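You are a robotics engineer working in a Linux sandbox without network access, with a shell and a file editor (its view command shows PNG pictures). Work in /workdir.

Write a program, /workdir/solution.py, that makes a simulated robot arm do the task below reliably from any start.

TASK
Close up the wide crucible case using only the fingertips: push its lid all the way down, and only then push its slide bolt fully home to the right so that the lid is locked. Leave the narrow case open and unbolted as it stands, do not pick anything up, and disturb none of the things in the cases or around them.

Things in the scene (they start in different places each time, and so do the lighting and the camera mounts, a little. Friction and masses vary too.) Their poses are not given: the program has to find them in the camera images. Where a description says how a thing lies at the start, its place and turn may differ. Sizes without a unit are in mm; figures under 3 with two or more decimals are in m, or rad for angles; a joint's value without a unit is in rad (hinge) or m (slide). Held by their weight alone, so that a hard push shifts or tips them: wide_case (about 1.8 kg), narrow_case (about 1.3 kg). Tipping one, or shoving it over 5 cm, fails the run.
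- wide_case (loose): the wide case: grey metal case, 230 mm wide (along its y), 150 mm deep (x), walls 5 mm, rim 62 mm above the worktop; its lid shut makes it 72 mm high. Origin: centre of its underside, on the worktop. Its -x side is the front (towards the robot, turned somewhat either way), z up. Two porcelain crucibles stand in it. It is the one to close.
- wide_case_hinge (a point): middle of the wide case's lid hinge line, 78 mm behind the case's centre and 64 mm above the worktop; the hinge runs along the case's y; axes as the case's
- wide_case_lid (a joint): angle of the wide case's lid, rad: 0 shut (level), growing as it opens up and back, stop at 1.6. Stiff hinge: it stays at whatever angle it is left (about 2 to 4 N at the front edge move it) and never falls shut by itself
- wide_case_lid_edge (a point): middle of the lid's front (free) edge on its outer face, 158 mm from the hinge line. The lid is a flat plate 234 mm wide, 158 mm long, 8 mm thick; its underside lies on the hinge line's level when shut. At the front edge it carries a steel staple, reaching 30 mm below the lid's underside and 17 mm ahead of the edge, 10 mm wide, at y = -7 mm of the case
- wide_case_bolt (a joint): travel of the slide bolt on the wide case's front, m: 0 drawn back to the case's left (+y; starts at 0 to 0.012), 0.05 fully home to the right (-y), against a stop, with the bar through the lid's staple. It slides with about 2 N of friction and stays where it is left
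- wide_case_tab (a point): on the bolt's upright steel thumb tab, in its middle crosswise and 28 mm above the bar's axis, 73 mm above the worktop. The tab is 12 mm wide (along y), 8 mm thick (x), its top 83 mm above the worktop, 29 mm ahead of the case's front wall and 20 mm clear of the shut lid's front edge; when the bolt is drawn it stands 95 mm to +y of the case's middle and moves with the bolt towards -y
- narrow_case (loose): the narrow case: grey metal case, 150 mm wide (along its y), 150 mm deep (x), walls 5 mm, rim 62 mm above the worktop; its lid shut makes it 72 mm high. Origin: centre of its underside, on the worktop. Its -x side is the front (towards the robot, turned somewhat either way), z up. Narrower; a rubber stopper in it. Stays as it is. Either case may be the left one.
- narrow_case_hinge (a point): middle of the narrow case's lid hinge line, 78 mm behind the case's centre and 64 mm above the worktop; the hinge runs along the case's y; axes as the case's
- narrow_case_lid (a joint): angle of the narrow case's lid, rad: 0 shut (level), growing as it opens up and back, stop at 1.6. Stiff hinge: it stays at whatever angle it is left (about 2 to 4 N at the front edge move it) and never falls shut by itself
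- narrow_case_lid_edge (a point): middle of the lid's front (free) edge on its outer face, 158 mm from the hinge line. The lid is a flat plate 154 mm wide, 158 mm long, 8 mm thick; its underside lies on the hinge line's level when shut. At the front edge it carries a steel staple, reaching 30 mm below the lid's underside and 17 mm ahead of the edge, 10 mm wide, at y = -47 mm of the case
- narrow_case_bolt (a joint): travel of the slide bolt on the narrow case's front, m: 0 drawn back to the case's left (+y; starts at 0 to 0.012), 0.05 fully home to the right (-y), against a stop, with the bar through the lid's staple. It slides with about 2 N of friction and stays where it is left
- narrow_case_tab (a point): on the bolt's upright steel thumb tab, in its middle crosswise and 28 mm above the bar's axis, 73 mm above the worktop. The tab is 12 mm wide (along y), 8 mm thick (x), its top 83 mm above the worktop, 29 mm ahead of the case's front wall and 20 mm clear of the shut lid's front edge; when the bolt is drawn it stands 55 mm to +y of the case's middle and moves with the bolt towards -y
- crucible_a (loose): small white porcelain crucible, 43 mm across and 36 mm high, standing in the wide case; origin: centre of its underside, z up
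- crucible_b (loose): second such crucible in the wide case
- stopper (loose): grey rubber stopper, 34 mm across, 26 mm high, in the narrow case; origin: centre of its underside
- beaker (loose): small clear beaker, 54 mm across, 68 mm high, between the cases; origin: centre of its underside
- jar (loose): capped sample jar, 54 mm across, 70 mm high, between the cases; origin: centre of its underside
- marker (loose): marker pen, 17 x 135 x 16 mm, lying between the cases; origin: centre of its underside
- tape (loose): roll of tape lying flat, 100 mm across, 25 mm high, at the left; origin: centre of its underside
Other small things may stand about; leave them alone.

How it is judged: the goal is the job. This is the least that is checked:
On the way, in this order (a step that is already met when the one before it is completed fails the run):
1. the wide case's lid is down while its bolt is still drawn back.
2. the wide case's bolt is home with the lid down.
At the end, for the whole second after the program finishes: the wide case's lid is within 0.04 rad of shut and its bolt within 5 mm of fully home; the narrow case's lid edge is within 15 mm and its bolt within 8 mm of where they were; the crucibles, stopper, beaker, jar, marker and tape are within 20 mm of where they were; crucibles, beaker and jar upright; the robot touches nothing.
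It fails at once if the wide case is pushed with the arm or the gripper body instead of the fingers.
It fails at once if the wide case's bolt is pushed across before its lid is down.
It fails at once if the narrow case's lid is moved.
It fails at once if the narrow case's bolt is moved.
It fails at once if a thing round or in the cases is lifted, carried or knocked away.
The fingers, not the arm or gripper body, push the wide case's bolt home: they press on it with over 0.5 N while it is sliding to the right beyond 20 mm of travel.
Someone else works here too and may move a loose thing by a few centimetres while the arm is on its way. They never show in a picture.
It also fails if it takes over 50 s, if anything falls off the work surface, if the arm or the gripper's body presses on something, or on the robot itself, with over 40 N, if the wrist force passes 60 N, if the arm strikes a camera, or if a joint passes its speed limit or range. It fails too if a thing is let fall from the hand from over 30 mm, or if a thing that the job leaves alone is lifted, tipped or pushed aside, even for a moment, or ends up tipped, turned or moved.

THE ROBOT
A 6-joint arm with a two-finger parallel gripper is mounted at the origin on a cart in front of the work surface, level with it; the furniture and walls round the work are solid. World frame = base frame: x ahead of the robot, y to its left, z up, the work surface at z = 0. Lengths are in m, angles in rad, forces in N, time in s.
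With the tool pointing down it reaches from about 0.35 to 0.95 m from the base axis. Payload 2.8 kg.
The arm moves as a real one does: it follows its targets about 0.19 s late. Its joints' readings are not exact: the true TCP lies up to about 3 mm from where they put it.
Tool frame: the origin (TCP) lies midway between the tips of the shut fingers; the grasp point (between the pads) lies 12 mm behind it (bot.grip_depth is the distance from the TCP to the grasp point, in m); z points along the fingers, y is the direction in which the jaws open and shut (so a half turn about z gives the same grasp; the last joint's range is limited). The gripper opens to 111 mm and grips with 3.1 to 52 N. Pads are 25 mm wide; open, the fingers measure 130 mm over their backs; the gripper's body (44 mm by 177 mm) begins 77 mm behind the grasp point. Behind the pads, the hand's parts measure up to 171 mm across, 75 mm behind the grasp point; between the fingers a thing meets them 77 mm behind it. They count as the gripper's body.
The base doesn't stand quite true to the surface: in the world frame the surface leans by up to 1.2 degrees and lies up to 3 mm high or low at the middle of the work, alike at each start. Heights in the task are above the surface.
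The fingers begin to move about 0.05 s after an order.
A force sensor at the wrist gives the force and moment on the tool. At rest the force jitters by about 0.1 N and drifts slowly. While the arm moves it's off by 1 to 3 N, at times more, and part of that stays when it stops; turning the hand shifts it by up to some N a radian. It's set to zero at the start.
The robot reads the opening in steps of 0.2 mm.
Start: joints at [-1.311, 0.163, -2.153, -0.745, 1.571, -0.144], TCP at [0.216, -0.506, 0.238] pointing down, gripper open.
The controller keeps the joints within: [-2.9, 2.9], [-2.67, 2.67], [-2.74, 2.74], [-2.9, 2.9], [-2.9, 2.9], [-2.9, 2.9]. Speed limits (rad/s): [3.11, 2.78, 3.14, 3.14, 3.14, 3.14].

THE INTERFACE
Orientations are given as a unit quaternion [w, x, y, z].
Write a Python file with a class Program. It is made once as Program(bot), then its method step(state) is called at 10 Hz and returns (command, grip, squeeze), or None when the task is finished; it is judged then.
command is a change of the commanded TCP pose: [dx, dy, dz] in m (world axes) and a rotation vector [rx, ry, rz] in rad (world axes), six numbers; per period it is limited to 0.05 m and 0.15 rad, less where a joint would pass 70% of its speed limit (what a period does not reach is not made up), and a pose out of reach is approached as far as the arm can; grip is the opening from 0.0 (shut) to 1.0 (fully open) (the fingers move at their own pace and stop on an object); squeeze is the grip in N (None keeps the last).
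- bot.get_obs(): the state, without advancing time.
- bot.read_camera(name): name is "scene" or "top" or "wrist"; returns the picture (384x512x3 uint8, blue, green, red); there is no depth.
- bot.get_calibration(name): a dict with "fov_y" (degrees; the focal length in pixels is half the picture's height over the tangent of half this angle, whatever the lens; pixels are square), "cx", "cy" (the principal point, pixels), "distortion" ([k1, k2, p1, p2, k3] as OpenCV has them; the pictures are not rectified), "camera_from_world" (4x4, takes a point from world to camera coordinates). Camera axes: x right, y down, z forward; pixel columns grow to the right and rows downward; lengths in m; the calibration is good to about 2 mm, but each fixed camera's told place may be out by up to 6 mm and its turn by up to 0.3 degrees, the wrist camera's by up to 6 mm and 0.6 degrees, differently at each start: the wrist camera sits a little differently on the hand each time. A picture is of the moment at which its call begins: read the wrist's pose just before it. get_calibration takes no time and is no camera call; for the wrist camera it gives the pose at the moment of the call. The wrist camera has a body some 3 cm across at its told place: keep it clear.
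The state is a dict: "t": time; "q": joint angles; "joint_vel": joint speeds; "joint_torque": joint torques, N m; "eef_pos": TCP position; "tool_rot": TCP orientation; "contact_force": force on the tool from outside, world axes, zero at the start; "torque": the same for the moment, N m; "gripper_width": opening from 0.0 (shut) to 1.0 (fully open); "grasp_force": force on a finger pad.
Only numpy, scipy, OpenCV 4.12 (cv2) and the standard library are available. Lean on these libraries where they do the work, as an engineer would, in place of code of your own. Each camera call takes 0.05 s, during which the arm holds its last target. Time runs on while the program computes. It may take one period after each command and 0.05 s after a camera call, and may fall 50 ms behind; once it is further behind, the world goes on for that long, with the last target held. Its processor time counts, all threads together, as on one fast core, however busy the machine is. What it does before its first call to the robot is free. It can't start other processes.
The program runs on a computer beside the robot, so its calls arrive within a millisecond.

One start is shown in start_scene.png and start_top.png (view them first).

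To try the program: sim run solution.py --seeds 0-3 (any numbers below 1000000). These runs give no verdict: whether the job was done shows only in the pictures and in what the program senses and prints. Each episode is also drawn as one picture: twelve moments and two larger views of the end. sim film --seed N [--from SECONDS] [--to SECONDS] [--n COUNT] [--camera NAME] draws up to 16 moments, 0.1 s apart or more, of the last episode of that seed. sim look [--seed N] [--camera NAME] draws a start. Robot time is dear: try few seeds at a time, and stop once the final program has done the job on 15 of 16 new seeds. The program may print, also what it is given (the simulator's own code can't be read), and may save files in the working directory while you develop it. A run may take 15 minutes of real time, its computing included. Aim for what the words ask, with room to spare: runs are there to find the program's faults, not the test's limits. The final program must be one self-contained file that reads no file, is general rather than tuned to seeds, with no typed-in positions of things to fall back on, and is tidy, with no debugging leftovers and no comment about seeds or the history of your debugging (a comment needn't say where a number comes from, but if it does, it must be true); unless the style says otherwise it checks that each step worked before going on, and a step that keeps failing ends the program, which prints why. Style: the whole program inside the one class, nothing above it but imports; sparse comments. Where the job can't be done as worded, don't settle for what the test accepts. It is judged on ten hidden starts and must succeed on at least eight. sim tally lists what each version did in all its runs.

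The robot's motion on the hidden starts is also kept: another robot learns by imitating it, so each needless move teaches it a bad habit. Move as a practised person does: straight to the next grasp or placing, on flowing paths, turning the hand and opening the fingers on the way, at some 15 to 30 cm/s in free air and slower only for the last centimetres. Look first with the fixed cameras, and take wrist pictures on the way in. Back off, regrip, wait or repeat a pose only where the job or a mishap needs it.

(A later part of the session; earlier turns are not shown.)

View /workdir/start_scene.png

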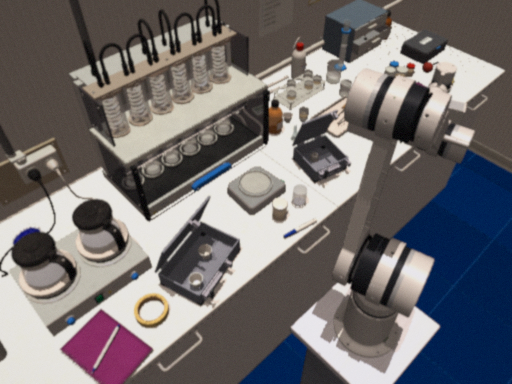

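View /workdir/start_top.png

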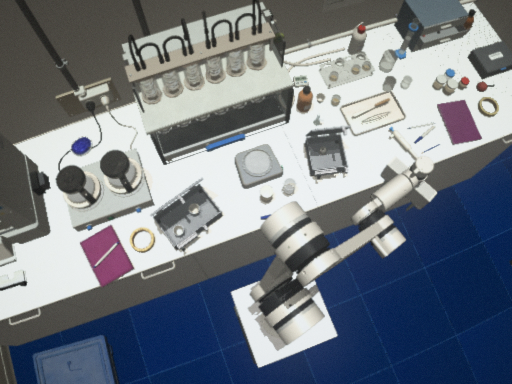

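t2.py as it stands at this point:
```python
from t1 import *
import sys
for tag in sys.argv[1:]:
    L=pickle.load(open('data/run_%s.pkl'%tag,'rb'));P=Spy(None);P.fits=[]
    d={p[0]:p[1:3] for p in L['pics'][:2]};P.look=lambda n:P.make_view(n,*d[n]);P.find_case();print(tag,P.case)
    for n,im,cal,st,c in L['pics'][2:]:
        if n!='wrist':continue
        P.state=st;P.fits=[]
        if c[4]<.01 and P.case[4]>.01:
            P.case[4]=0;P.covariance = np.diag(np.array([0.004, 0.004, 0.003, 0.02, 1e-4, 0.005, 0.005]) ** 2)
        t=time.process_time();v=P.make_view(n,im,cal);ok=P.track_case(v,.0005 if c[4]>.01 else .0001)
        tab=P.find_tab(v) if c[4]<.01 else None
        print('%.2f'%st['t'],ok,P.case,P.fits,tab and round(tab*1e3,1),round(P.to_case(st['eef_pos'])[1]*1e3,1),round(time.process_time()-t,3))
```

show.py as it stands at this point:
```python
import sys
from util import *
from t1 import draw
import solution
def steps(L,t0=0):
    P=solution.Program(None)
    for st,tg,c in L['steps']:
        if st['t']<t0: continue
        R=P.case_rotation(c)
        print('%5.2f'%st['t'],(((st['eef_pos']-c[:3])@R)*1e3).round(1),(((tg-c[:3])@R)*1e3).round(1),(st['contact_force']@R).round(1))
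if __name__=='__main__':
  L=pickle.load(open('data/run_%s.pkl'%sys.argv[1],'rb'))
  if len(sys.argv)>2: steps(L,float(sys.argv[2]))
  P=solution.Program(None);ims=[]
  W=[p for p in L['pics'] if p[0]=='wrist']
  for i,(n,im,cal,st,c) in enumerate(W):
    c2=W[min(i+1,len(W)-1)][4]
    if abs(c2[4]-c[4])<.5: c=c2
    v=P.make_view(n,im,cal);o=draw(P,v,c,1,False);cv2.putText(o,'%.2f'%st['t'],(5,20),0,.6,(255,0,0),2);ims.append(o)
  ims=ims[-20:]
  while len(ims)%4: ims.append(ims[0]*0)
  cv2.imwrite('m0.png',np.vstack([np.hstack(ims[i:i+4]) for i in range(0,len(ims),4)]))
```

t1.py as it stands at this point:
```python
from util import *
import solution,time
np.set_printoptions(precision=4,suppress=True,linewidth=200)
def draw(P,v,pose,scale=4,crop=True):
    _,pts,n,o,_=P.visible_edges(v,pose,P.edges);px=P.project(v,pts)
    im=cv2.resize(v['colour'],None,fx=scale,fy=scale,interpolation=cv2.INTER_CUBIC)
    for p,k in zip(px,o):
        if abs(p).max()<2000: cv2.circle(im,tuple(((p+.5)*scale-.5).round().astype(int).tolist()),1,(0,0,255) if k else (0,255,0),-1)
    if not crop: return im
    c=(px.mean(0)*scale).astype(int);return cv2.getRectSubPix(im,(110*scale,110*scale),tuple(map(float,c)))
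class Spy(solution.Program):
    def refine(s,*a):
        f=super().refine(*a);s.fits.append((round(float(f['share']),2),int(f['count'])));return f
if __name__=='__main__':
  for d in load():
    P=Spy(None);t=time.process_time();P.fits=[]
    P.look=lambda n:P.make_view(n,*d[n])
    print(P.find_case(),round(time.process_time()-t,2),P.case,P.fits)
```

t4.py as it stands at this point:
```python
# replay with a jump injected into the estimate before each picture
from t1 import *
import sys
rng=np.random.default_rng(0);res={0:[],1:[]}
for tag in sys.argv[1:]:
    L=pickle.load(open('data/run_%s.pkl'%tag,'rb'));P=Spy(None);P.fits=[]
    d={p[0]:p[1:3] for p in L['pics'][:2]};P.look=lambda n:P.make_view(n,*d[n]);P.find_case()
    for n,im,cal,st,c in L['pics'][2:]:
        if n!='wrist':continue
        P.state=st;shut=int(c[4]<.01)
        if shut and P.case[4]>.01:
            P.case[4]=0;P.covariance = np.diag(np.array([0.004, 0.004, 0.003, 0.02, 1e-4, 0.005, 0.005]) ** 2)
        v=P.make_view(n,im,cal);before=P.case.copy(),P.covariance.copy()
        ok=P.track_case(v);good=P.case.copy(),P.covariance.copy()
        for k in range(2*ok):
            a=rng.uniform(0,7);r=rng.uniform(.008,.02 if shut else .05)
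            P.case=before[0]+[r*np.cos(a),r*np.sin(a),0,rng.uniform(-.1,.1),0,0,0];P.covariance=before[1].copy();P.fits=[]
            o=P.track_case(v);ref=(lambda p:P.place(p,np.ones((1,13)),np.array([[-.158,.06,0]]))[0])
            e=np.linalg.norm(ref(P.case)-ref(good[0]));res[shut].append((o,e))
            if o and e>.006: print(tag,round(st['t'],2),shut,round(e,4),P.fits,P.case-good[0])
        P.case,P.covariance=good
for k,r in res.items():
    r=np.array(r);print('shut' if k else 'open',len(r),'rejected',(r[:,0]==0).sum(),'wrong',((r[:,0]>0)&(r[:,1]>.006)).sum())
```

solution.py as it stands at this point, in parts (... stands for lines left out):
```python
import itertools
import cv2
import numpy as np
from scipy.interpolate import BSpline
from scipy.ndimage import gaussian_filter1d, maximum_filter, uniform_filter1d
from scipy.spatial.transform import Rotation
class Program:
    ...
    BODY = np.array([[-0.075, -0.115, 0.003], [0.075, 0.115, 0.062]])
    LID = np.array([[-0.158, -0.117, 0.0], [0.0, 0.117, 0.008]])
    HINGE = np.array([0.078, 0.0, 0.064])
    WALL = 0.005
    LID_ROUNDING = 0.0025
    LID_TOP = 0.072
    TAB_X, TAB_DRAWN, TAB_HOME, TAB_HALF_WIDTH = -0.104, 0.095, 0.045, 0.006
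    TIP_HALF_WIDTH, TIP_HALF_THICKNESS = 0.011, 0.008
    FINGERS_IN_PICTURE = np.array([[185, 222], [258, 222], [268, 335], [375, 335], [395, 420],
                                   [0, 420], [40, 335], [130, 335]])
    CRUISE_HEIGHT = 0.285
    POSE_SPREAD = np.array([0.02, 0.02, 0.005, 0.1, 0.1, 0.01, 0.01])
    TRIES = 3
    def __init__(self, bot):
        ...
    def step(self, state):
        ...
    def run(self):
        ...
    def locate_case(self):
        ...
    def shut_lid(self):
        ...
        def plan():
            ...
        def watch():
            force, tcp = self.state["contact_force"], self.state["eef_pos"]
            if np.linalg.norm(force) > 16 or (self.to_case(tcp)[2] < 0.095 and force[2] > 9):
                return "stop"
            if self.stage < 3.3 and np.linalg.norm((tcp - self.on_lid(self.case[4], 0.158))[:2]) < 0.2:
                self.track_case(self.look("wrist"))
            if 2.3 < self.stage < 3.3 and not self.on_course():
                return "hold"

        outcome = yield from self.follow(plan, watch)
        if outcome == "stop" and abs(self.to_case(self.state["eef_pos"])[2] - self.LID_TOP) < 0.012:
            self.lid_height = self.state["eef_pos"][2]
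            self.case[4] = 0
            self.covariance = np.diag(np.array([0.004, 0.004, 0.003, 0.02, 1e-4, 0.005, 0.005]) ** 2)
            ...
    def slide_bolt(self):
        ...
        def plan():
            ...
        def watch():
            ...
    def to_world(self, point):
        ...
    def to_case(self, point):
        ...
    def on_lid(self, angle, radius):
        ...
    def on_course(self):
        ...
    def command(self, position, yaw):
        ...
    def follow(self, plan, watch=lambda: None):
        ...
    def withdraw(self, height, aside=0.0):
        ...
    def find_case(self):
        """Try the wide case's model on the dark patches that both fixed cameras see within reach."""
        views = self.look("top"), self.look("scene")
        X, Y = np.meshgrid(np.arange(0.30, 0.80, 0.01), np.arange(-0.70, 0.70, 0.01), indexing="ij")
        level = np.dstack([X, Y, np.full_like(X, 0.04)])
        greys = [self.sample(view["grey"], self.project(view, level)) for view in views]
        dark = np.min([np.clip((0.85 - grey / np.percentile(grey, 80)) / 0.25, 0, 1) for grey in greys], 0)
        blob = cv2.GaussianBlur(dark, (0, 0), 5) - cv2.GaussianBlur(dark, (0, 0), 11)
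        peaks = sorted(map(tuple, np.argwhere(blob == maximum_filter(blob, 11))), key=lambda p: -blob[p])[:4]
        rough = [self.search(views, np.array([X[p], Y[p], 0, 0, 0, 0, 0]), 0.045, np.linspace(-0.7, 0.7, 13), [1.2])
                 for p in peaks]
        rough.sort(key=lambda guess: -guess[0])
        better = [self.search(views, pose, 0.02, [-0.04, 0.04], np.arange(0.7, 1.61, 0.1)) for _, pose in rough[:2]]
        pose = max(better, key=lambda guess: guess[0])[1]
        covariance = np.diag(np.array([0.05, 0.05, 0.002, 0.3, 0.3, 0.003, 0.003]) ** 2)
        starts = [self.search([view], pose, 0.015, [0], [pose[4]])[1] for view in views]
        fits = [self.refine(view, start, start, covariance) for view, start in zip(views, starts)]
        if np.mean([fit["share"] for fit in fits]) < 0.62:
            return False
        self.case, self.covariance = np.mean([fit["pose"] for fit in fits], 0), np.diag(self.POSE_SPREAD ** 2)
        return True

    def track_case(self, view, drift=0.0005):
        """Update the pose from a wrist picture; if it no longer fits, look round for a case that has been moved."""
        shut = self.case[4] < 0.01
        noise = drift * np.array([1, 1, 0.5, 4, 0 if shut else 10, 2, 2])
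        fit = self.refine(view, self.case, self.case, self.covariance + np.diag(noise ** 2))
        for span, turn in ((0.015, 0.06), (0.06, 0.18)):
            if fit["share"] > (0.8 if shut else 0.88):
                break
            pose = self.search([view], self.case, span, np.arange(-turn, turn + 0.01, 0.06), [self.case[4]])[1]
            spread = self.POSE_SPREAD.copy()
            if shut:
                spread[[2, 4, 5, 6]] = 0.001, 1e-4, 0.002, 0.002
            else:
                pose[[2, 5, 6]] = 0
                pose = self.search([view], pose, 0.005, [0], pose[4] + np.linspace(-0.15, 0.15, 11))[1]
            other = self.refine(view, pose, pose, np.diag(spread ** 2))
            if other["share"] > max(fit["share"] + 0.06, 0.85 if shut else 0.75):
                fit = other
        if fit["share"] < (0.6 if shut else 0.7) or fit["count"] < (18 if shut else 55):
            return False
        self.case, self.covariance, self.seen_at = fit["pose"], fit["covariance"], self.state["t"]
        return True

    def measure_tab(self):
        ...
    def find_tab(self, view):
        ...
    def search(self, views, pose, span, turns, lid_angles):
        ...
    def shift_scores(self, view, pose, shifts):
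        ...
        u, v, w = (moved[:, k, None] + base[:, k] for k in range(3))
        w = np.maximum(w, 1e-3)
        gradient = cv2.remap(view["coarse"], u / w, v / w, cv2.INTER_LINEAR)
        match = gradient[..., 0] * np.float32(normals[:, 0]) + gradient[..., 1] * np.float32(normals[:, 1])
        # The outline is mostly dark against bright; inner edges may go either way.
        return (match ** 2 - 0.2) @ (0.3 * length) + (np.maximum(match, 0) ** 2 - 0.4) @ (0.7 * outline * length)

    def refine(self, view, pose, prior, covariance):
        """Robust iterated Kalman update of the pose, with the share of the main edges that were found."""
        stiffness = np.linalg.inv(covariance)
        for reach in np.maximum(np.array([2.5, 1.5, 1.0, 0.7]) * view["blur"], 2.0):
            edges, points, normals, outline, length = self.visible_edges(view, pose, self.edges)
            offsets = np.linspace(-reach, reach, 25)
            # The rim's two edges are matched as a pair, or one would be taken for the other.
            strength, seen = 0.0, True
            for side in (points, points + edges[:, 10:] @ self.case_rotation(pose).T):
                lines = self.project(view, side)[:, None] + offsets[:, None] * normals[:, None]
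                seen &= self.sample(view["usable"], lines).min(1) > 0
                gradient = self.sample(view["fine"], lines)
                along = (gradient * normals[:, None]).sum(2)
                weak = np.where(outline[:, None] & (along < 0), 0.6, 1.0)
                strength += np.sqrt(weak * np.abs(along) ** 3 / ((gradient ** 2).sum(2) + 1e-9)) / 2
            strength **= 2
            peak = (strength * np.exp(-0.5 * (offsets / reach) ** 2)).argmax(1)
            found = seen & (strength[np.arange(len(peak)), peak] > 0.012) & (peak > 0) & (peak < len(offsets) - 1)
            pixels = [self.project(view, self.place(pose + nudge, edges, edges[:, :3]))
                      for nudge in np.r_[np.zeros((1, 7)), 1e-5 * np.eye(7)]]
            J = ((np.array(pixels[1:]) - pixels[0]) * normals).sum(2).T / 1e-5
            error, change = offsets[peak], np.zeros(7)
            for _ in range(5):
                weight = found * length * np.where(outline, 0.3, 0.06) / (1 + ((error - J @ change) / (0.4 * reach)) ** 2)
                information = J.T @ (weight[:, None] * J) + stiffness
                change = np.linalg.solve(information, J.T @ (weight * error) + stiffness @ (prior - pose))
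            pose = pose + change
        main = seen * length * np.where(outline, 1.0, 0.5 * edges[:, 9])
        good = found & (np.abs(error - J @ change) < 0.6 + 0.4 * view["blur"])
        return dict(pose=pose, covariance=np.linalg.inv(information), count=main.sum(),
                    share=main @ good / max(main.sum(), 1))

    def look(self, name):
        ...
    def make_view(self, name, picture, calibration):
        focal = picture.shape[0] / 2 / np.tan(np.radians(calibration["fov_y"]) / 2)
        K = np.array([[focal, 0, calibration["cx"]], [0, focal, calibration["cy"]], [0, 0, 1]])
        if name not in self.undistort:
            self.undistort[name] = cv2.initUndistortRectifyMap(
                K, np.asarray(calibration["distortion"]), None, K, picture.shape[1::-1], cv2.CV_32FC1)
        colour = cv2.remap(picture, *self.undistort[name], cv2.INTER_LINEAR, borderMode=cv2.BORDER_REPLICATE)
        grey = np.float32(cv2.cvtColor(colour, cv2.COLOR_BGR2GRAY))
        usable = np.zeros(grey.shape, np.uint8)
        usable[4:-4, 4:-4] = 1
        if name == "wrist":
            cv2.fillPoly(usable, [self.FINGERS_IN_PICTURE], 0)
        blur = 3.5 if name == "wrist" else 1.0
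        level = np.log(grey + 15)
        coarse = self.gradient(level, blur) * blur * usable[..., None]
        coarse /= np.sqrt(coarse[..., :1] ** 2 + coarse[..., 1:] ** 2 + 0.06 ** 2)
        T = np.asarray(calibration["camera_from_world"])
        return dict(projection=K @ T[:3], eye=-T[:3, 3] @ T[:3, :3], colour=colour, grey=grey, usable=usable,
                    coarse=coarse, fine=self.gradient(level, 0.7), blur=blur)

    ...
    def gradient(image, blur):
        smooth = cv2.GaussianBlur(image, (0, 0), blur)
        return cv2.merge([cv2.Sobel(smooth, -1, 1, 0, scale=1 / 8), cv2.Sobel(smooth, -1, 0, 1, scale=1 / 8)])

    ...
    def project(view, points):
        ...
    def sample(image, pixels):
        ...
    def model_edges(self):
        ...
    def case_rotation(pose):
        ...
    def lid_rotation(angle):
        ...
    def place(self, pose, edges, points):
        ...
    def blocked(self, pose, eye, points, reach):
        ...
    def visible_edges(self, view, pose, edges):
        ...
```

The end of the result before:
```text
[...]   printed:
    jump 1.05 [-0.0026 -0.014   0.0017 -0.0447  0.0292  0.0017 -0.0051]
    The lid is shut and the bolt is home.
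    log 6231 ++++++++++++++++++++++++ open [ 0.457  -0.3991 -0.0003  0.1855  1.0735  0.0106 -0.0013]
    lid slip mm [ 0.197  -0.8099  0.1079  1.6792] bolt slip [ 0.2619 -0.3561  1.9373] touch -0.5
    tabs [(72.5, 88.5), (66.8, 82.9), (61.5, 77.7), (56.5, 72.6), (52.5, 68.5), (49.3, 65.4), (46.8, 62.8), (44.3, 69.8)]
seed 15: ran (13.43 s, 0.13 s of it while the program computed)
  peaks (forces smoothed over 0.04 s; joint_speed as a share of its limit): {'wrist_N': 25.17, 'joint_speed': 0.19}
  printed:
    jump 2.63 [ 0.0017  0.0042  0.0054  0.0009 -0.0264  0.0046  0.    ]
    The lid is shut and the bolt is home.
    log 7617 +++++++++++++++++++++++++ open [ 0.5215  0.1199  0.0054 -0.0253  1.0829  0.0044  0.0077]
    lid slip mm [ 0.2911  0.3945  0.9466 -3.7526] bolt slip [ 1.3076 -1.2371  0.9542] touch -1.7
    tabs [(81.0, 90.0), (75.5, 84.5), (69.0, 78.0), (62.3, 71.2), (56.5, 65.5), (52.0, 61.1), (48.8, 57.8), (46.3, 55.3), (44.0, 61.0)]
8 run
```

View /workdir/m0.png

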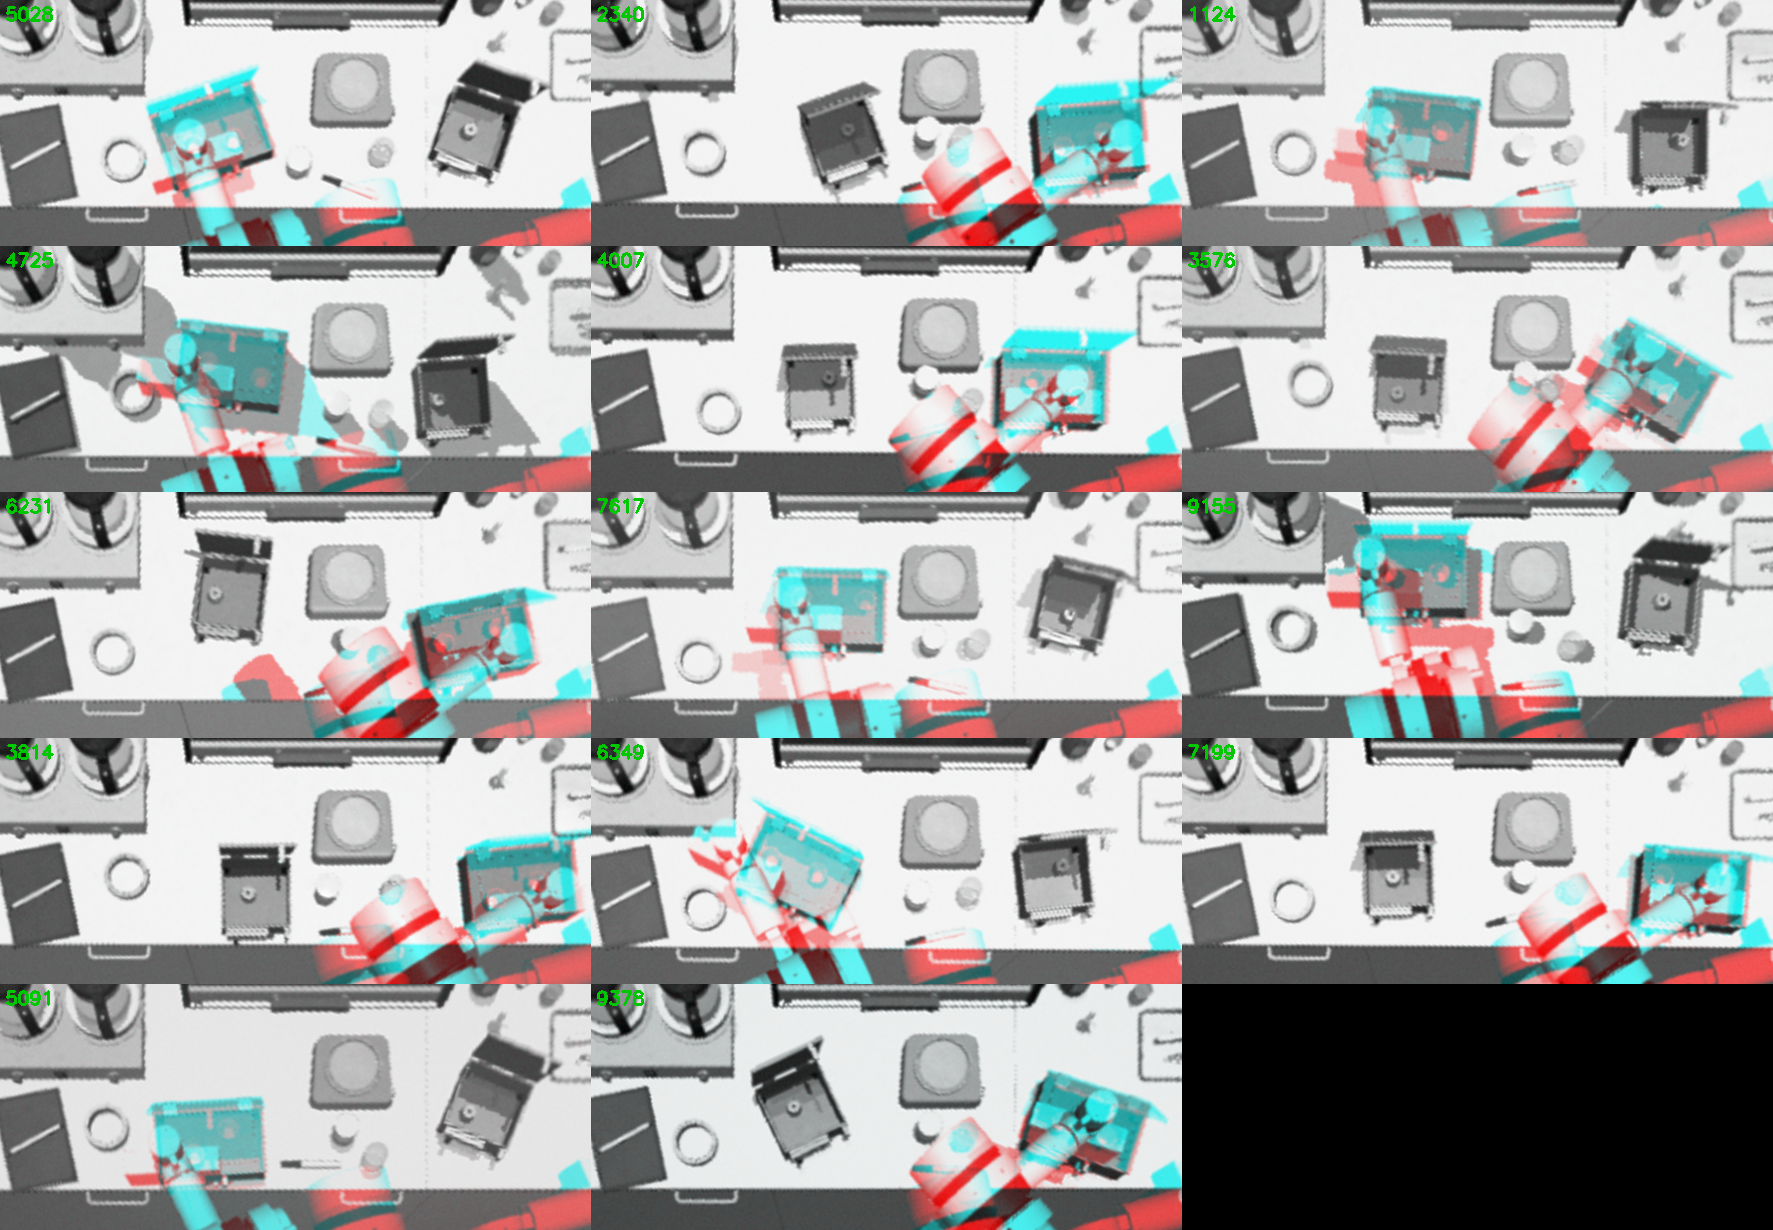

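```bash
cd /workdir; python3 t2.py 4725; python3 show.py 4725
```

View /workdir/m0.png

```text
4725 [ 0.5197  0.1433 -0.     -0.1135  1.0882 -0.0001 -0.0001]
2.76 True [ 0.5198  0.1416 -0.0009 -0.1135  1.0859 -0.0021 -0.0004] [(0.94, 77)] None -145.3 0.031
2.91 True [ 0.5198  0.1406 -0.0011 -0.1138  1.0869 -0.0041 -0.0006] [(0.96, 86)] None -117.9 0.03
3.06 True [ 0.5203  0.1396 -0.0005 -0.1161  1.093   0.0001 -0.0049] [(0.96, 88)] None -90.2 0.028
3.21 True [ 0.5206  0.1392 -0.0003 -0.1172  1.0961  0.0002 -0.0062] [(0.97, 83)] None -64.0 0.026
3.36 True [ 0.5209  0.1389 -0.     -0.1186  1.0966  0.     -0.0067] [(0.99, 88)] None -39.3 0.024
3.51 True [ 0.521   0.1388  0.0002 -0.1195  1.0973 -0.0002 -0.0069] [(0.99, 89)] None -16.4 0.025
3.66 True [ 0.521   0.1385  0.0004 -0.1207  1.0956 -0.0004 -0.0071] [(0.99, 86)] None 3.5 0.024
3.81 True [ 0.521   0.1383  0.0007 -0.1217  1.0958 -0.0008 -0.0069] [(0.98, 86)] None 18.6 0.024
3.96 True [ 0.5212  0.1381  0.0008 -0.1224  1.0953 -0.0011 -0.0072] [(1.0, 78)] None 27.3 0.021
7.51 True [ 0.5184  0.1393  0.0019 -0.1421  0.     -0.0019 -0.0072] [(0.72, 31), (0.72, 31), (0.61, 37)] 92.3 52.6 0.066
7.66 False [ 0.5184  0.1393  0.0019 -0.1421  0.     -0.0019 -0.0072] [(0.44, 30), (0.62, 30), (0.55, 32)] 93.0 67.7 0.066
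7.81 False [ 0.5184  0.1393  0.0019 -0.1421  0.     -0.0019 -0.0072] [(0.47, 26), (0.61, 27), (0.61, 27)] 79.8 82.9 0.065
7.96 False [ 0.5184  0.1393  0.0019 -0.1421  0.     -0.0019 -0.0072] [(0.36, 29), (0.53, 27), (0.4, 30)] 92.5 98.4 0.066
8.11 True [ 0.5172  0.1414  0.0019 -0.1124  0.     -0.0019 -0.0072] [(0.64, 27), (0.86, 26)] 92.8 112.6 0.04
8.26 True [ 0.5171  0.1411  0.002  -0.1132  0.     -0.0019 -0.0072] [(0.85, 24)] 91.3 121.7 0.024
9.41 True [ 0.5172  0.1411  0.0016 -0.1126 -0.     -0.0021 -0.0073] [(0.88, 24)] 72.3 89.1 0.024
9.56 True [ 0.5171  0.141   0.0014 -0.1131 -0.     -0.0021 -0.0073] [(0.81, 24)] 66.0 83.2 0.024
9.71 True [ 0.5172  0.141   0.0014 -0.1136 -0.     -0.0021 -0.0073] [(0.74, 25), (0.7, 25), (0.53, 28)] 60.8 78.0 0.065
9.86 True [ 0.5172  0.141   0.0014 -0.1138 -0.     -0.0022 -0.0073] [(0.71, 26), (0.79, 26), (0.79, 26)] 56.3 73.2 0.069
10.01 True [ 0.5172  0.141   0.0014 -0.1141 -0.     -0.0022 -0.0073] [(0.64, 26), (0.67, 26), (0.67, 26)] 52.3 69.2 0.067
10.16 True [ 0.5172  0.141   0.0014 -0.1144 -0.     -0.0021 -0.0073] [(0.64, 26), (0.56, 26), (0.56, 26)] 49.3 66.2 0.066
10.31 True [ 0.5173  0.1409  0.0014 -0.1146 -0.     -0.0021 -0.0072] [(0.62, 27), (0.65, 27), (0.65, 27)] 46.8 63.7 0.069
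11.36 True [ 0.5172  0.1409  0.0014 -0.1148 -0.     -0.0021 -0.0073] [(0.69, 30), (0.82, 30), (0.82, 30)] 42.5 68.8 0.069
```

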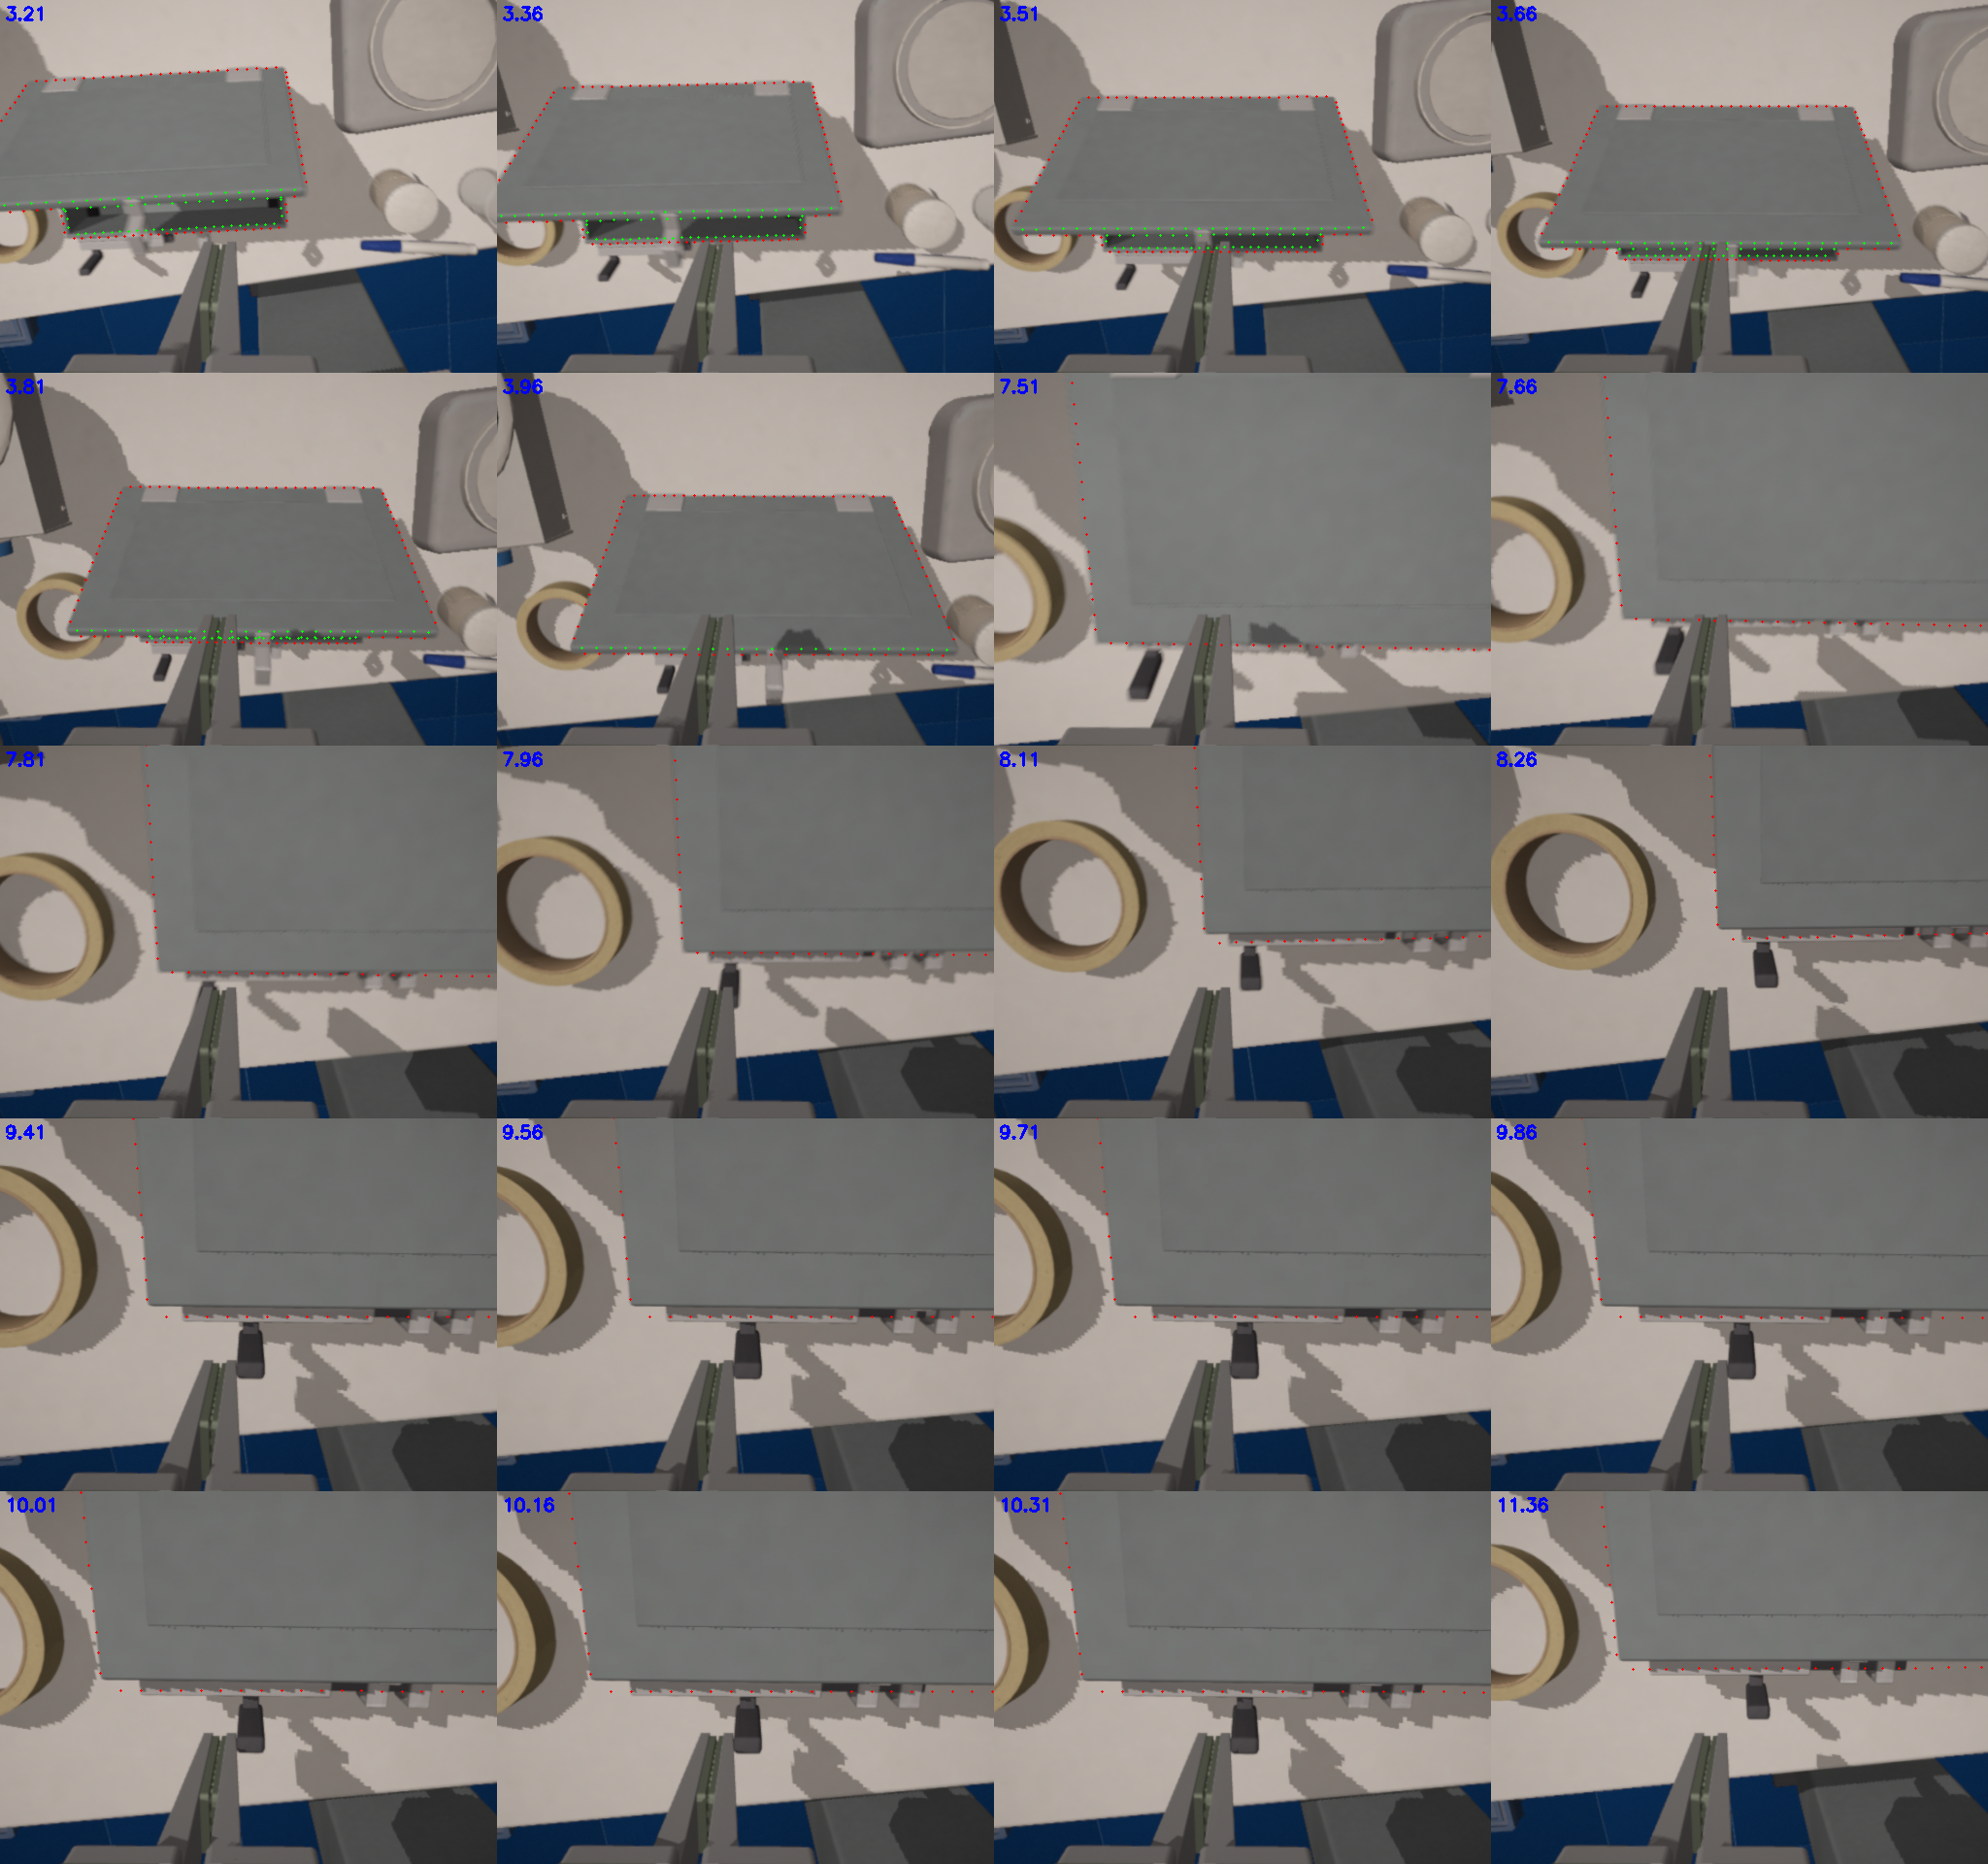

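```bash
cd /workdir; cp solution.py v2.py; python3 - <<'E'
s=open('solution.py').read()
a=s.index('                gradient = self.sample(view["fine"], lines)');b=s.index("            strength **= 2")
s=s[:a]+'''                gx, gy = (self.sample(image, lines) for image in view["fine"])
                along = gx * normals[:, None, :1] + gy * normals[:, None, 1:]
                weak = np.where(outline[:, None] & (along[..., 0] < 0), 0.6, 1.0)
                strength += np.sqrt(weak * (along ** 2).sum(2) ** 1.5 / ((gx ** 2 + gy ** 2).sum(2) + 1e-9)) / 2
'''+s[b:]
s=s.replace('''        blur = 3.5 if name == "wrist" else 1.0
        level = np.log(grey + 15)
        coarse = self.gradient(level, blur) * blur * usable[..., None]
''','''        blur, hue = (3.5, 3.0) if name == "wrist" else (1.0, 0.0)
        level = np.log(grey + 15)
        # Up close, hue tells the grey lid from an equally grey shadow beside it.
        blue, green, red = cv2.split(np.log(np.float32(colour) + 15))
        fine = self.gradient(cv2.merge([level, hue * (red - green), hue * (blue - green)]), 0.8)
        coarse = cv2.merge(self.gradient(level, blur)) * blur * usable[..., None]
''')
s=s.replace("fine=self.gradient(level, 0.7)","fine=fine")
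s=s.replace("return cv2.merge([cv2.Sobel(smooth, -1, 1, 0, scale=1 / 8), cv2.Sobel(smooth, -1, 0, 1, scale=1 / 8)])","return cv2.Sobel(smooth, -1, 1, 0, scale=1 / 8), cv2.Sobel(smooth, -1, 0, 1, scale=1 / 8)")
s=s.replace("self.covariance = np.diag(np.array([0.004, 0.004, 0.003, 0.02, 1e-4, 0.005, 0.005]) ** 2)","self.covariance = np.diag(self.SHUT_SPREAD ** 2)")
s=s.replace("    TRIES = 3","    SHUT_SPREAD = np.array([0.001, 0.001, 0.002, 0.004, 1e-4, 0.004, 0.004])\n    TRIES = 3")
s=s.replace("def refine(self, view, pose, prior, covariance):","def refine(self, view, pose, covariance, reaches=(2.5, 1.5, 1.0, 0.7)):")
s=s.replace("stiffness = np.linalg.inv(covariance)\n        for reach in np.maximum(np.array([2.5, 1.5, 1.0, 0.7])","prior, stiffness = pose, np.linalg.inv(covariance)\n        for reach in np.maximum(np.array(reaches)")
s=s.replace("self.refine(view, start, start, covariance)","self.refine(view, start, covariance)")
s=s.replace("self.refine(view, pose, pose, np","self.refine(view, pose, np")
s=s.replace("fit = self.refine(view, self.case, self.case, self.covariance + np.diag(noise ** 2))","reaches = (1.3, 1.0, 0.7) if shut else (2.5, 1.5, 1.0, 0.7)\n        fit = self.refine(view, self.case, self.covariance + np.diag(noise ** 2), reaches)")
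open('solution.py','w').write(s)
E
sed -i 's/np.diag(np.array(\[0.004, 0.004, 0.003, 0.02, 1e-4, 0.005, 0.005\]) \*\* 2)/np.diag(P.SHUT_SPREAD**2)/' t2.py t4.py
cat > t5.py <<'E'
from t1 import *
import sys
for f in sorted(glob.glob('data/run_*')):
    L=pickle.load(open(f,'rb'));P=Spy(None);P.fits=[]
    d={p[0]:p[1:3] for p in L['pics'][:2]};P.look=lambda n:P.make_view(n,*d[n]);P.find_case();fs=P.fits;o=[];s=[];tm=0;ok=''
    for n,im,cal,st,c in L['pics'][2:]:
        if n!='wrist':continue
        P.state=st;P.fits=[]
        if c[4]<.01 and P.case[4]>.01:
            op=P.case.copy();P.case[4]=0;P.covariance=np.diag(P.SHUT_SPREAD**2)
        t=time.process_time();v=P.make_view(n,im,cal);ok+='-+'[P.track_case(v,.0001 if c[4]<.01 and len(s)<6 else .0005)];tm=max(tm,time.process_time()-t)
        (s if c[4]<.01 else o).append(max(P.fits)[0])
    print(f[9:13],[a for a,b in fs],ok,min(o),min(s),((P.case-op)[:4]*1e3).round(1),'tab %.1f'%(1e3*P.find_tab(v)),round(tm,3))
E
export OMP_NUM_THREADS=1; python3 t5.py; python3 t4.py $(ls data | grep run_ | cut -c5-8)
```

```text
1124 [0.81, 0.86] ++++++++++++++++++++++++ 0.88 0.96 [-0.5 -0.8  1.2  2.4] tab 44.3 0.033
2340 [0.91, 0.84] -+++++++++++++++++++++++ 0.9 0.91 [-1.1 -0.1  1.7  5.9] tab 44.0 0.113
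2808 [0.92, 0.89] ++++++++++++++++++++ 0.94 0.96 [ 3.  -3.5  0.2 56.8] tab 44.8 0.04
3576 [0.83, 0.9] +++++++++++++++++++++++ 0.89 0.97 [-0.4  1.6  2.   0.3] tab 44.3 0.056
3814 [0.83, 0.72] -++++++++++++++++++++++ 0.93 0.93 [ 0.  -0.9 -0.5  5.1] tab 44.5 0.059
4007 [0.7, 0.89] +++++++++++++++++++++++ 0.8 0.97 [ 0.3 -1.   0.5  0.8] tab 44.3 0.114
4725 [0.85, 0.87] +++++++++++++++++++++++ 0.96 0.97 [ 0.2  0.7  2.9 -0.1] tab 44.0 0.028
5028 [0.87, 0.88] ++++++++++++++++++++++++ 0.91 0.96 [-0.5 -1.3  1.1  1.2] tab 44.5 0.048
5091 [0.88, 0.9] ++++++++++++++++++++++++ 0.9 0.96 [ 0.3 -0.7  1.3 -0.8] tab 43.8 0.044
6231 [0.82, 0.87] ++++++++++++++++++++++++ 0.96 0.94 [ 0.4 -1.   0.1  3. ] tab 44.0 0.069
6349 [0.88, 0.87] +++++++++++++++++++++++ 0.85 0.97 [ 0.1  0.2  0.6 -1.6] tab 44.3 0.1
7199 [0.82, 0.71] ++++++++++++++++++++++++ 0.95 0.96 [-0.2 -0.2  0.9  1.2] tab 44.3 0.062
7617 [0.85, 0.85] +++++++++++++++++++++++++ 0.93 0.96 [ 1.6 -1.2  1.9 -1.4] tab 44.3 0.035
9155 [0.81, 0.81] +++++++++++++++++++++++ 0.89 0.93 [-0.8 -0.6  2.7 -0.1] tab 44.3 0.034
9378 [0.89, 0.69] -+++++++++++++++++++++++ 0.92 0.89 [2.  0.6 0.6 1.1] tab 44.5 0.063
1124 2.57 0 0.0306 [(0.56, 53), (0.6, 53), (0.85, 76)] [ 0.0007 -0.0006  0.0022  0.0005 -0.2038 -0.0044 -0.    ]
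1124 2.72 0 0.0225 [(0.24, 106), (0.63, 91), (0.85, 79)] [ 0.0013 -0.0007  0.0037  0.0052 -0.1575 -0.0082  0.0008]
1124 2.72 0 0.0226 [(0.19, 73), (0.58, 67), (0.85, 79)] [ 0.0012 -0.0007  0.0035  0.0053 -0.1575 -0.0081  0.0009]
1124 2.87 0 0.0074 [(0.34, 102), (0.91, 100)] [ 0.0031 -0.0007  0.0073  0.0007 -0.018   0.0125  0.0034]
2340 6.82 1 0.0215 [(0.28, 28), (0.87, 29)] [-0.0211 -0.0016  0.      0.0051  0.      0.0002  0.0003]
2808 1.14 0 0.0078 [(0.98, 65)] [ 0.0005 -0.0034  0.0068  0.0032  0.      0.0015  0.0028]
2808 1.29 0 0.0082 [(0.67, 63), (0.95, 60)] [-0.0004 -0.0002  0.0003  0.003  -0.061  -0.0022  0.0099]
2808 1.29 0 0.0082 [(0.09, 42), (0.95, 60)] [-0.0005 -0.0002  0.0003  0.0025 -0.0612 -0.0023  0.0101]
3576 1.17 0 0.0061 [(0.85, 74), (0.96, 77)] [-0.0028 -0.0048  0.0002 -0.0012 -0.0004  0.0025 -0.0005]
3576 1.32 0 0.0072 [(0.24, 82), (0.67, 88), (1.0, 109)] [ 0.0001 -0.0001  0.0002  0.0001 -0.0465 -0.0004  0.0002]
3576 1.32 0 0.0072 [(0.11, 69), (0.47, 63), (1.0, 109)] [ 0.     -0.0001  0.0001  0.0001 -0.0468 -0.0003  0.0004]
3576 1.47 0 0.0068 [(0.18, 91), (0.63, 88), (0.99, 93)] [ 0.0002 -0.0003  0.0004 -0.0006 -0.0441 -0.0012 -0.0015]
3576 1.47 0 0.0068 [(0.08, 82), (0.58, 90), (0.99, 93)] [ 0.0003 -0.0002  0.0004 -0.0006 -0.0436 -0.0012 -0.0019]
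3576 7.02 1 0.0064 [(0.67, 24), (0.86, 26)] [-0.0052  0.0031  0.0001  0.0043 -0.      0.0002 -0.0001]
3576 7.02 1 0.0064 [(0.27, 25), (0.86, 26)] [-0.0052  0.0031  0.0001  0.0046 -0.      0.0002 -0.0001]
3576 10.27 1 0.0119 [(0.67, 30), (0.72, 30), (0.72, 30)] [ 0.0052  0.0096 -0.0002 -0.0124 -0.     -0.0004  0.0002]
4007 1.37 0 0.008 [(1.0, 63)] [-0.     -0.      0.     -0.0008  0.0502  0.0002  0.0004]
4007 1.37 0 0.0102 [(0.6, 47), (0.68, 64), (0.88, 66)] [-0.0011 -0.0048  0.0084  0.0182 -0.0186  0.0034  0.003 ]
4007 1.67 0 0.0072 [(0.45, 98), (0.98, 105)] [-0.0002  0.0002 -0.0006  0.0002  0.0481  0.0002 -0.0007]
4007 1.67 0 0.0072 [(0.06, 61), (0.51, 92), (0.98, 105)] [-0.0002  0.0002 -0.0006  0.0003  0.0479  0.0001 -0.0005]
4007 1.82 0 0.0072 [(0.45, 97), (0.99, 102)] [-0.0003  0.0002 -0.0009  0.0017  0.0489 -0.0004 -0.0001]
4007 1.82 0 0.0071 [(0.06, 113), (0.42, 117), (0.99, 102)] [-0.0003  0.0002 -0.001   0.0019  0.0487 -0.0005 -0.0001]
4007 1.97 0 0.0075 [(0.35, 89), (0.66, 109), (0.88, 105)] [-0.      0.     -0.0001 -0.0002  0.0492 -0.0038 -0.0012]
4007 7.17 1 0.0102 [(0.22, 29), (0.9, 28)] [-0.0099  0.0003 -0.      0.0056  0.     -0.0001  0.0001]
4007 9.07 1 0.0169 [(0.13, 21), (0.87, 22)] [-0.0159  0.0009 -0.      0.0175  0.      0.      0.    ]
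4007 9.22 1 0.017 [(0.23, 21), (0.92, 23)] [-0.0159  0.001   0.      0.0181  0.      0.0001  0.0001]
4725 2.76 0 0.0279 [(0.56, 75), (0.88, 82)] [ 0.0007 -0.0004  0.0021 -0.0018 -0.189   0.0034 -0.0002]
4725 2.91 0 0.0072 [(0.31, 73), (0.57, 82), (0.89, 103)] [-0.0001 -0.0021  0.001  -0.0085 -0.0029  0.0233 -0.0009]
4725 3.96 0 0.0105 [(0.44, 77), (0.91, 89)] [-0.0002 -0.002   0.0072 -0.0042  0.0161  0.0086  0.0095]
4725 7.81 1 0.0117 [(0.03, 28), (0.9, 27)] [-0.0109  0.0015  0.0001  0.0119  0.      0.      0.0001]
4725 7.96 1 0.0144 [(0.33, 26), (0.85, 26)] [-0.0141  0.0018 -0.0001  0.003   0.      0.0002 -0.    ]
5028 2.86 0 0.0129 [(0.84, 63), (0.97, 64)] [ 0.0001  0.      0.0004  0.0003 -0.0826  0.0007 -0.    ]
5028 2.86 0 0.0072 [(0.52, 35), (0.56, 44), (0.91, 63)] [ 0.      0.      0.0001  0.0003 -0.0449 -0.0001 -0.0005]
5028 3.16 0 0.0072 [(0.47, 98), (0.95, 106)] [ 0.0001 -0.0003  0.0004  0.0008  0.046  -0.0021 -0.0011]
5028 8.96 1 0.0107 [(0.63, 27), (0.72, 28), (0.69, 29)] [-0.0032  0.0112 -0.0001  0.0114 -0.     -0.0001 -0.0005]
5091 2.72 0 0.0129 [(0.48, 66), (0.66, 67), (0.95, 72)] [ 0.0003 -0.0002  0.0008  0.0011 -0.0833 -0.0041 -0.0007]
5091 2.72 0 0.0128 [(0.61, 67), (0.95, 72)] [ 0.0003 -0.0002  0.0008  0.0008 -0.0827 -0.0041 -0.0011]
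5091 2.87 0 0.0073 [(0.37, 70), (0.85, 80), (0.97, 78)] [ 0.0002 -0.      0.      0.0006 -0.0467  0.0007 -0.0003]
5091 2.87 0 0.0072 [(0.24, 79), (0.97, 78)] [ 0.0002 -0.0001  0.0001  0.0004 -0.0465  0.0006 -0.0003]
5091 3.02 0 0.0072 [(0.24, 76), (0.96, 98)] [ 0.0002 -0.0001  0.0002  0.0016 -0.0492  0.0005  0.002 ]
5091 3.02 0 0.0072 [(0.38, 73), (0.96, 97)] [ 0.0002 -0.0001  0.0002  0.0015 -0.0486  0.0006  0.0016]
5091 8.97 1 0.0069 [(0.2, 20), (0.36, 22), (0.89, 24)] [-0.0069 -0.0003 -0.      0.0005  0.      0.     -0.    ]
6231 1.05 0 0.0086 [(0.75, 76), (0.89, 78)] [ 0.     -0.      0.0001 -0.0003 -0.0549 -0.0001 -0.0002]
6349 2.84 0 0.0098 [(0.6, 57), (0.68, 67), (0.75, 59)] [ 0.0038 -0.0021  0.0072 -0.0286 -0.002   0.0028  0.0041]
6349 2.99 0 0.0078 [(0.15, 83), (0.57, 71), (0.93, 68)] [-0.0002 -0.     -0.0003 -0.002   0.0485  0.0024 -0.0003]
6349 2.99 0 0.0079 [(0.28, 72), (0.73, 91), (0.89, 69)] [-0.0002 -0.0001 -0.0004 -0.0035  0.0483  0.0029 -0.0001]
6349 3.14 0 0.0072 [(0.22, 76), (0.97, 68)] [-0.0001 -0.0005  0.0004  0.0032  0.0445 -0.0013  0.0013]
6349 3.14 0 0.0062 [(0.52, 72), (0.86, 69), (0.86, 69)] [ 0.0001 -0.0007  0.0006  0.0035 -0.0435 -0.001   0.0025]
6349 3.29 0 0.0063 [(0.19, 87), (0.38, 77), (0.97, 72)] [-0.0002 -0.0002  0.0001  0.0035  0.039  -0.0021  0.0032]
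6349 3.29 0 0.0063 [(0.2, 76), (0.97, 72)] [-0.0001 -0.0001  0.0001  0.0034  0.039  -0.0022  0.0031]
7199 0.97 0 0.0189 [(0.57, 72), (0.78, 52), (0.96, 74)] [-0.0004 -0.0034  0.0064 -0.0007 -0.13    0.0021  0.0001]
7199 0.97 0 0.0189 [(0.59, 70), (0.96, 74)] [-0.0005 -0.0034  0.0065 -0.0005 -0.1305  0.0021  0.0003]
7199 1.12 0 0.0075 [(0.19, 40), (0.27, 68), (0.99, 62)] [ 0.0001 -0.0036  0.0078  0.0042 -0.021   0.0007  0.0059]
7199 1.12 0 0.0075 [(0.02, 44), (0.81, 61), (0.99, 62)] [ 0.0001 -0.0036  0.0078  0.0042 -0.0207  0.0008  0.0057]
7199 2.17 0 0.0079 [(0.23, 78), (0.45, 88), (0.77, 77)] [ 0.0016 -0.0006  0.0088 -0.0025 -0.0553 -0.0035 -0.0004]
7617 8.53 1 0.0068 [(0.19, 25), (0.93, 26)] [ 0.0003  0.0068 -0.0001  0.0007 -0.     -0.0001 -0.0002]
7617 8.53 1 0.0067 [(0.16, 24), (0.93, 26)] [ 0.0003  0.0068 -0.0001  0.0011 -0.     -0.0001 -0.0002]
7617 8.68 1 0.0083 [(0.22, 26), (0.88, 24)] [ 0.0003  0.0083 -0.0001  0.0007 -0.     -0.0003 -0.0001]
7617 9.83 1 0.0531 [(0.35, 25), (0.78, 20), (0.87, 22)] [-0.0521  0.0011  0.0006  0.0161  0.      0.0005  0.0002]
9155 2.95 0 0.0183 [(0.55, 77), (0.87, 86), (0.87, 86)] [ 0.0003 -0.0003  0.0007  0.0001 -0.1191  0.001  -0.0002]
9155 2.95 0 0.0184 [(0.31, 69), (0.87, 86), (0.87, 86)] [ 0.0003 -0.0003  0.0007  0.0002 -0.1204  0.0011  0.0005]
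9155 8.65 1 0.0061 [(0.27, 25), (0.89, 24)] [-0.0062 -0.0001 -0.0001 -0.0027 -0.     -0.0001 -0.0001]
9155 10.25 1 0.0231 [(0.2, 24), (0.92, 23)] [ 0.0231 -0.0002 -0.      0.0006 -0.     -0.0001 -0.    ]
9155 10.7 1 0.0113 [(0.69, 25), (0.51, 27), (0.63, 24)] [-0.0002 -0.0108 -0.0001  0.0059 -0.     -0.0002  0.0001]
9378 1.2 0 0.0089 [(0.29, 67), (0.51, 79), (0.95, 62)] [-0.0005 -0.0048  0.0081 -0.0026 -0.0109  0.0017 -0.0017]
9378 1.2 0 0.0113 [(0.77, 66), (0.99, 63)] [-0.005  -0.0033  0.008  -0.0022  0.021   0.0025 -0.0017]
9378 7.0 1 0.0071 [(0.06, 33), (0.86, 25)] [-0.0063  0.0023  0.0001  0.0059 -0.      0.     -0.0001]
9378 8.45 1 0.0077 [(0.74, 22), (0.59, 23), (0.59, 23)] [-0.0079  0.0023 -0.0002 -0.008  -0.     -0.0006 -0.0002]
9378 8.75 1 0.0092 [(0.65, 25), (0.73, 24), (0.73, 24)] [-0.0031 -0.0099  0.     -0.0147  0.      0.0002 -0.0001]
open 280 rejected 6 wrong 48
shut 416 rejected 136 wrong 21
```

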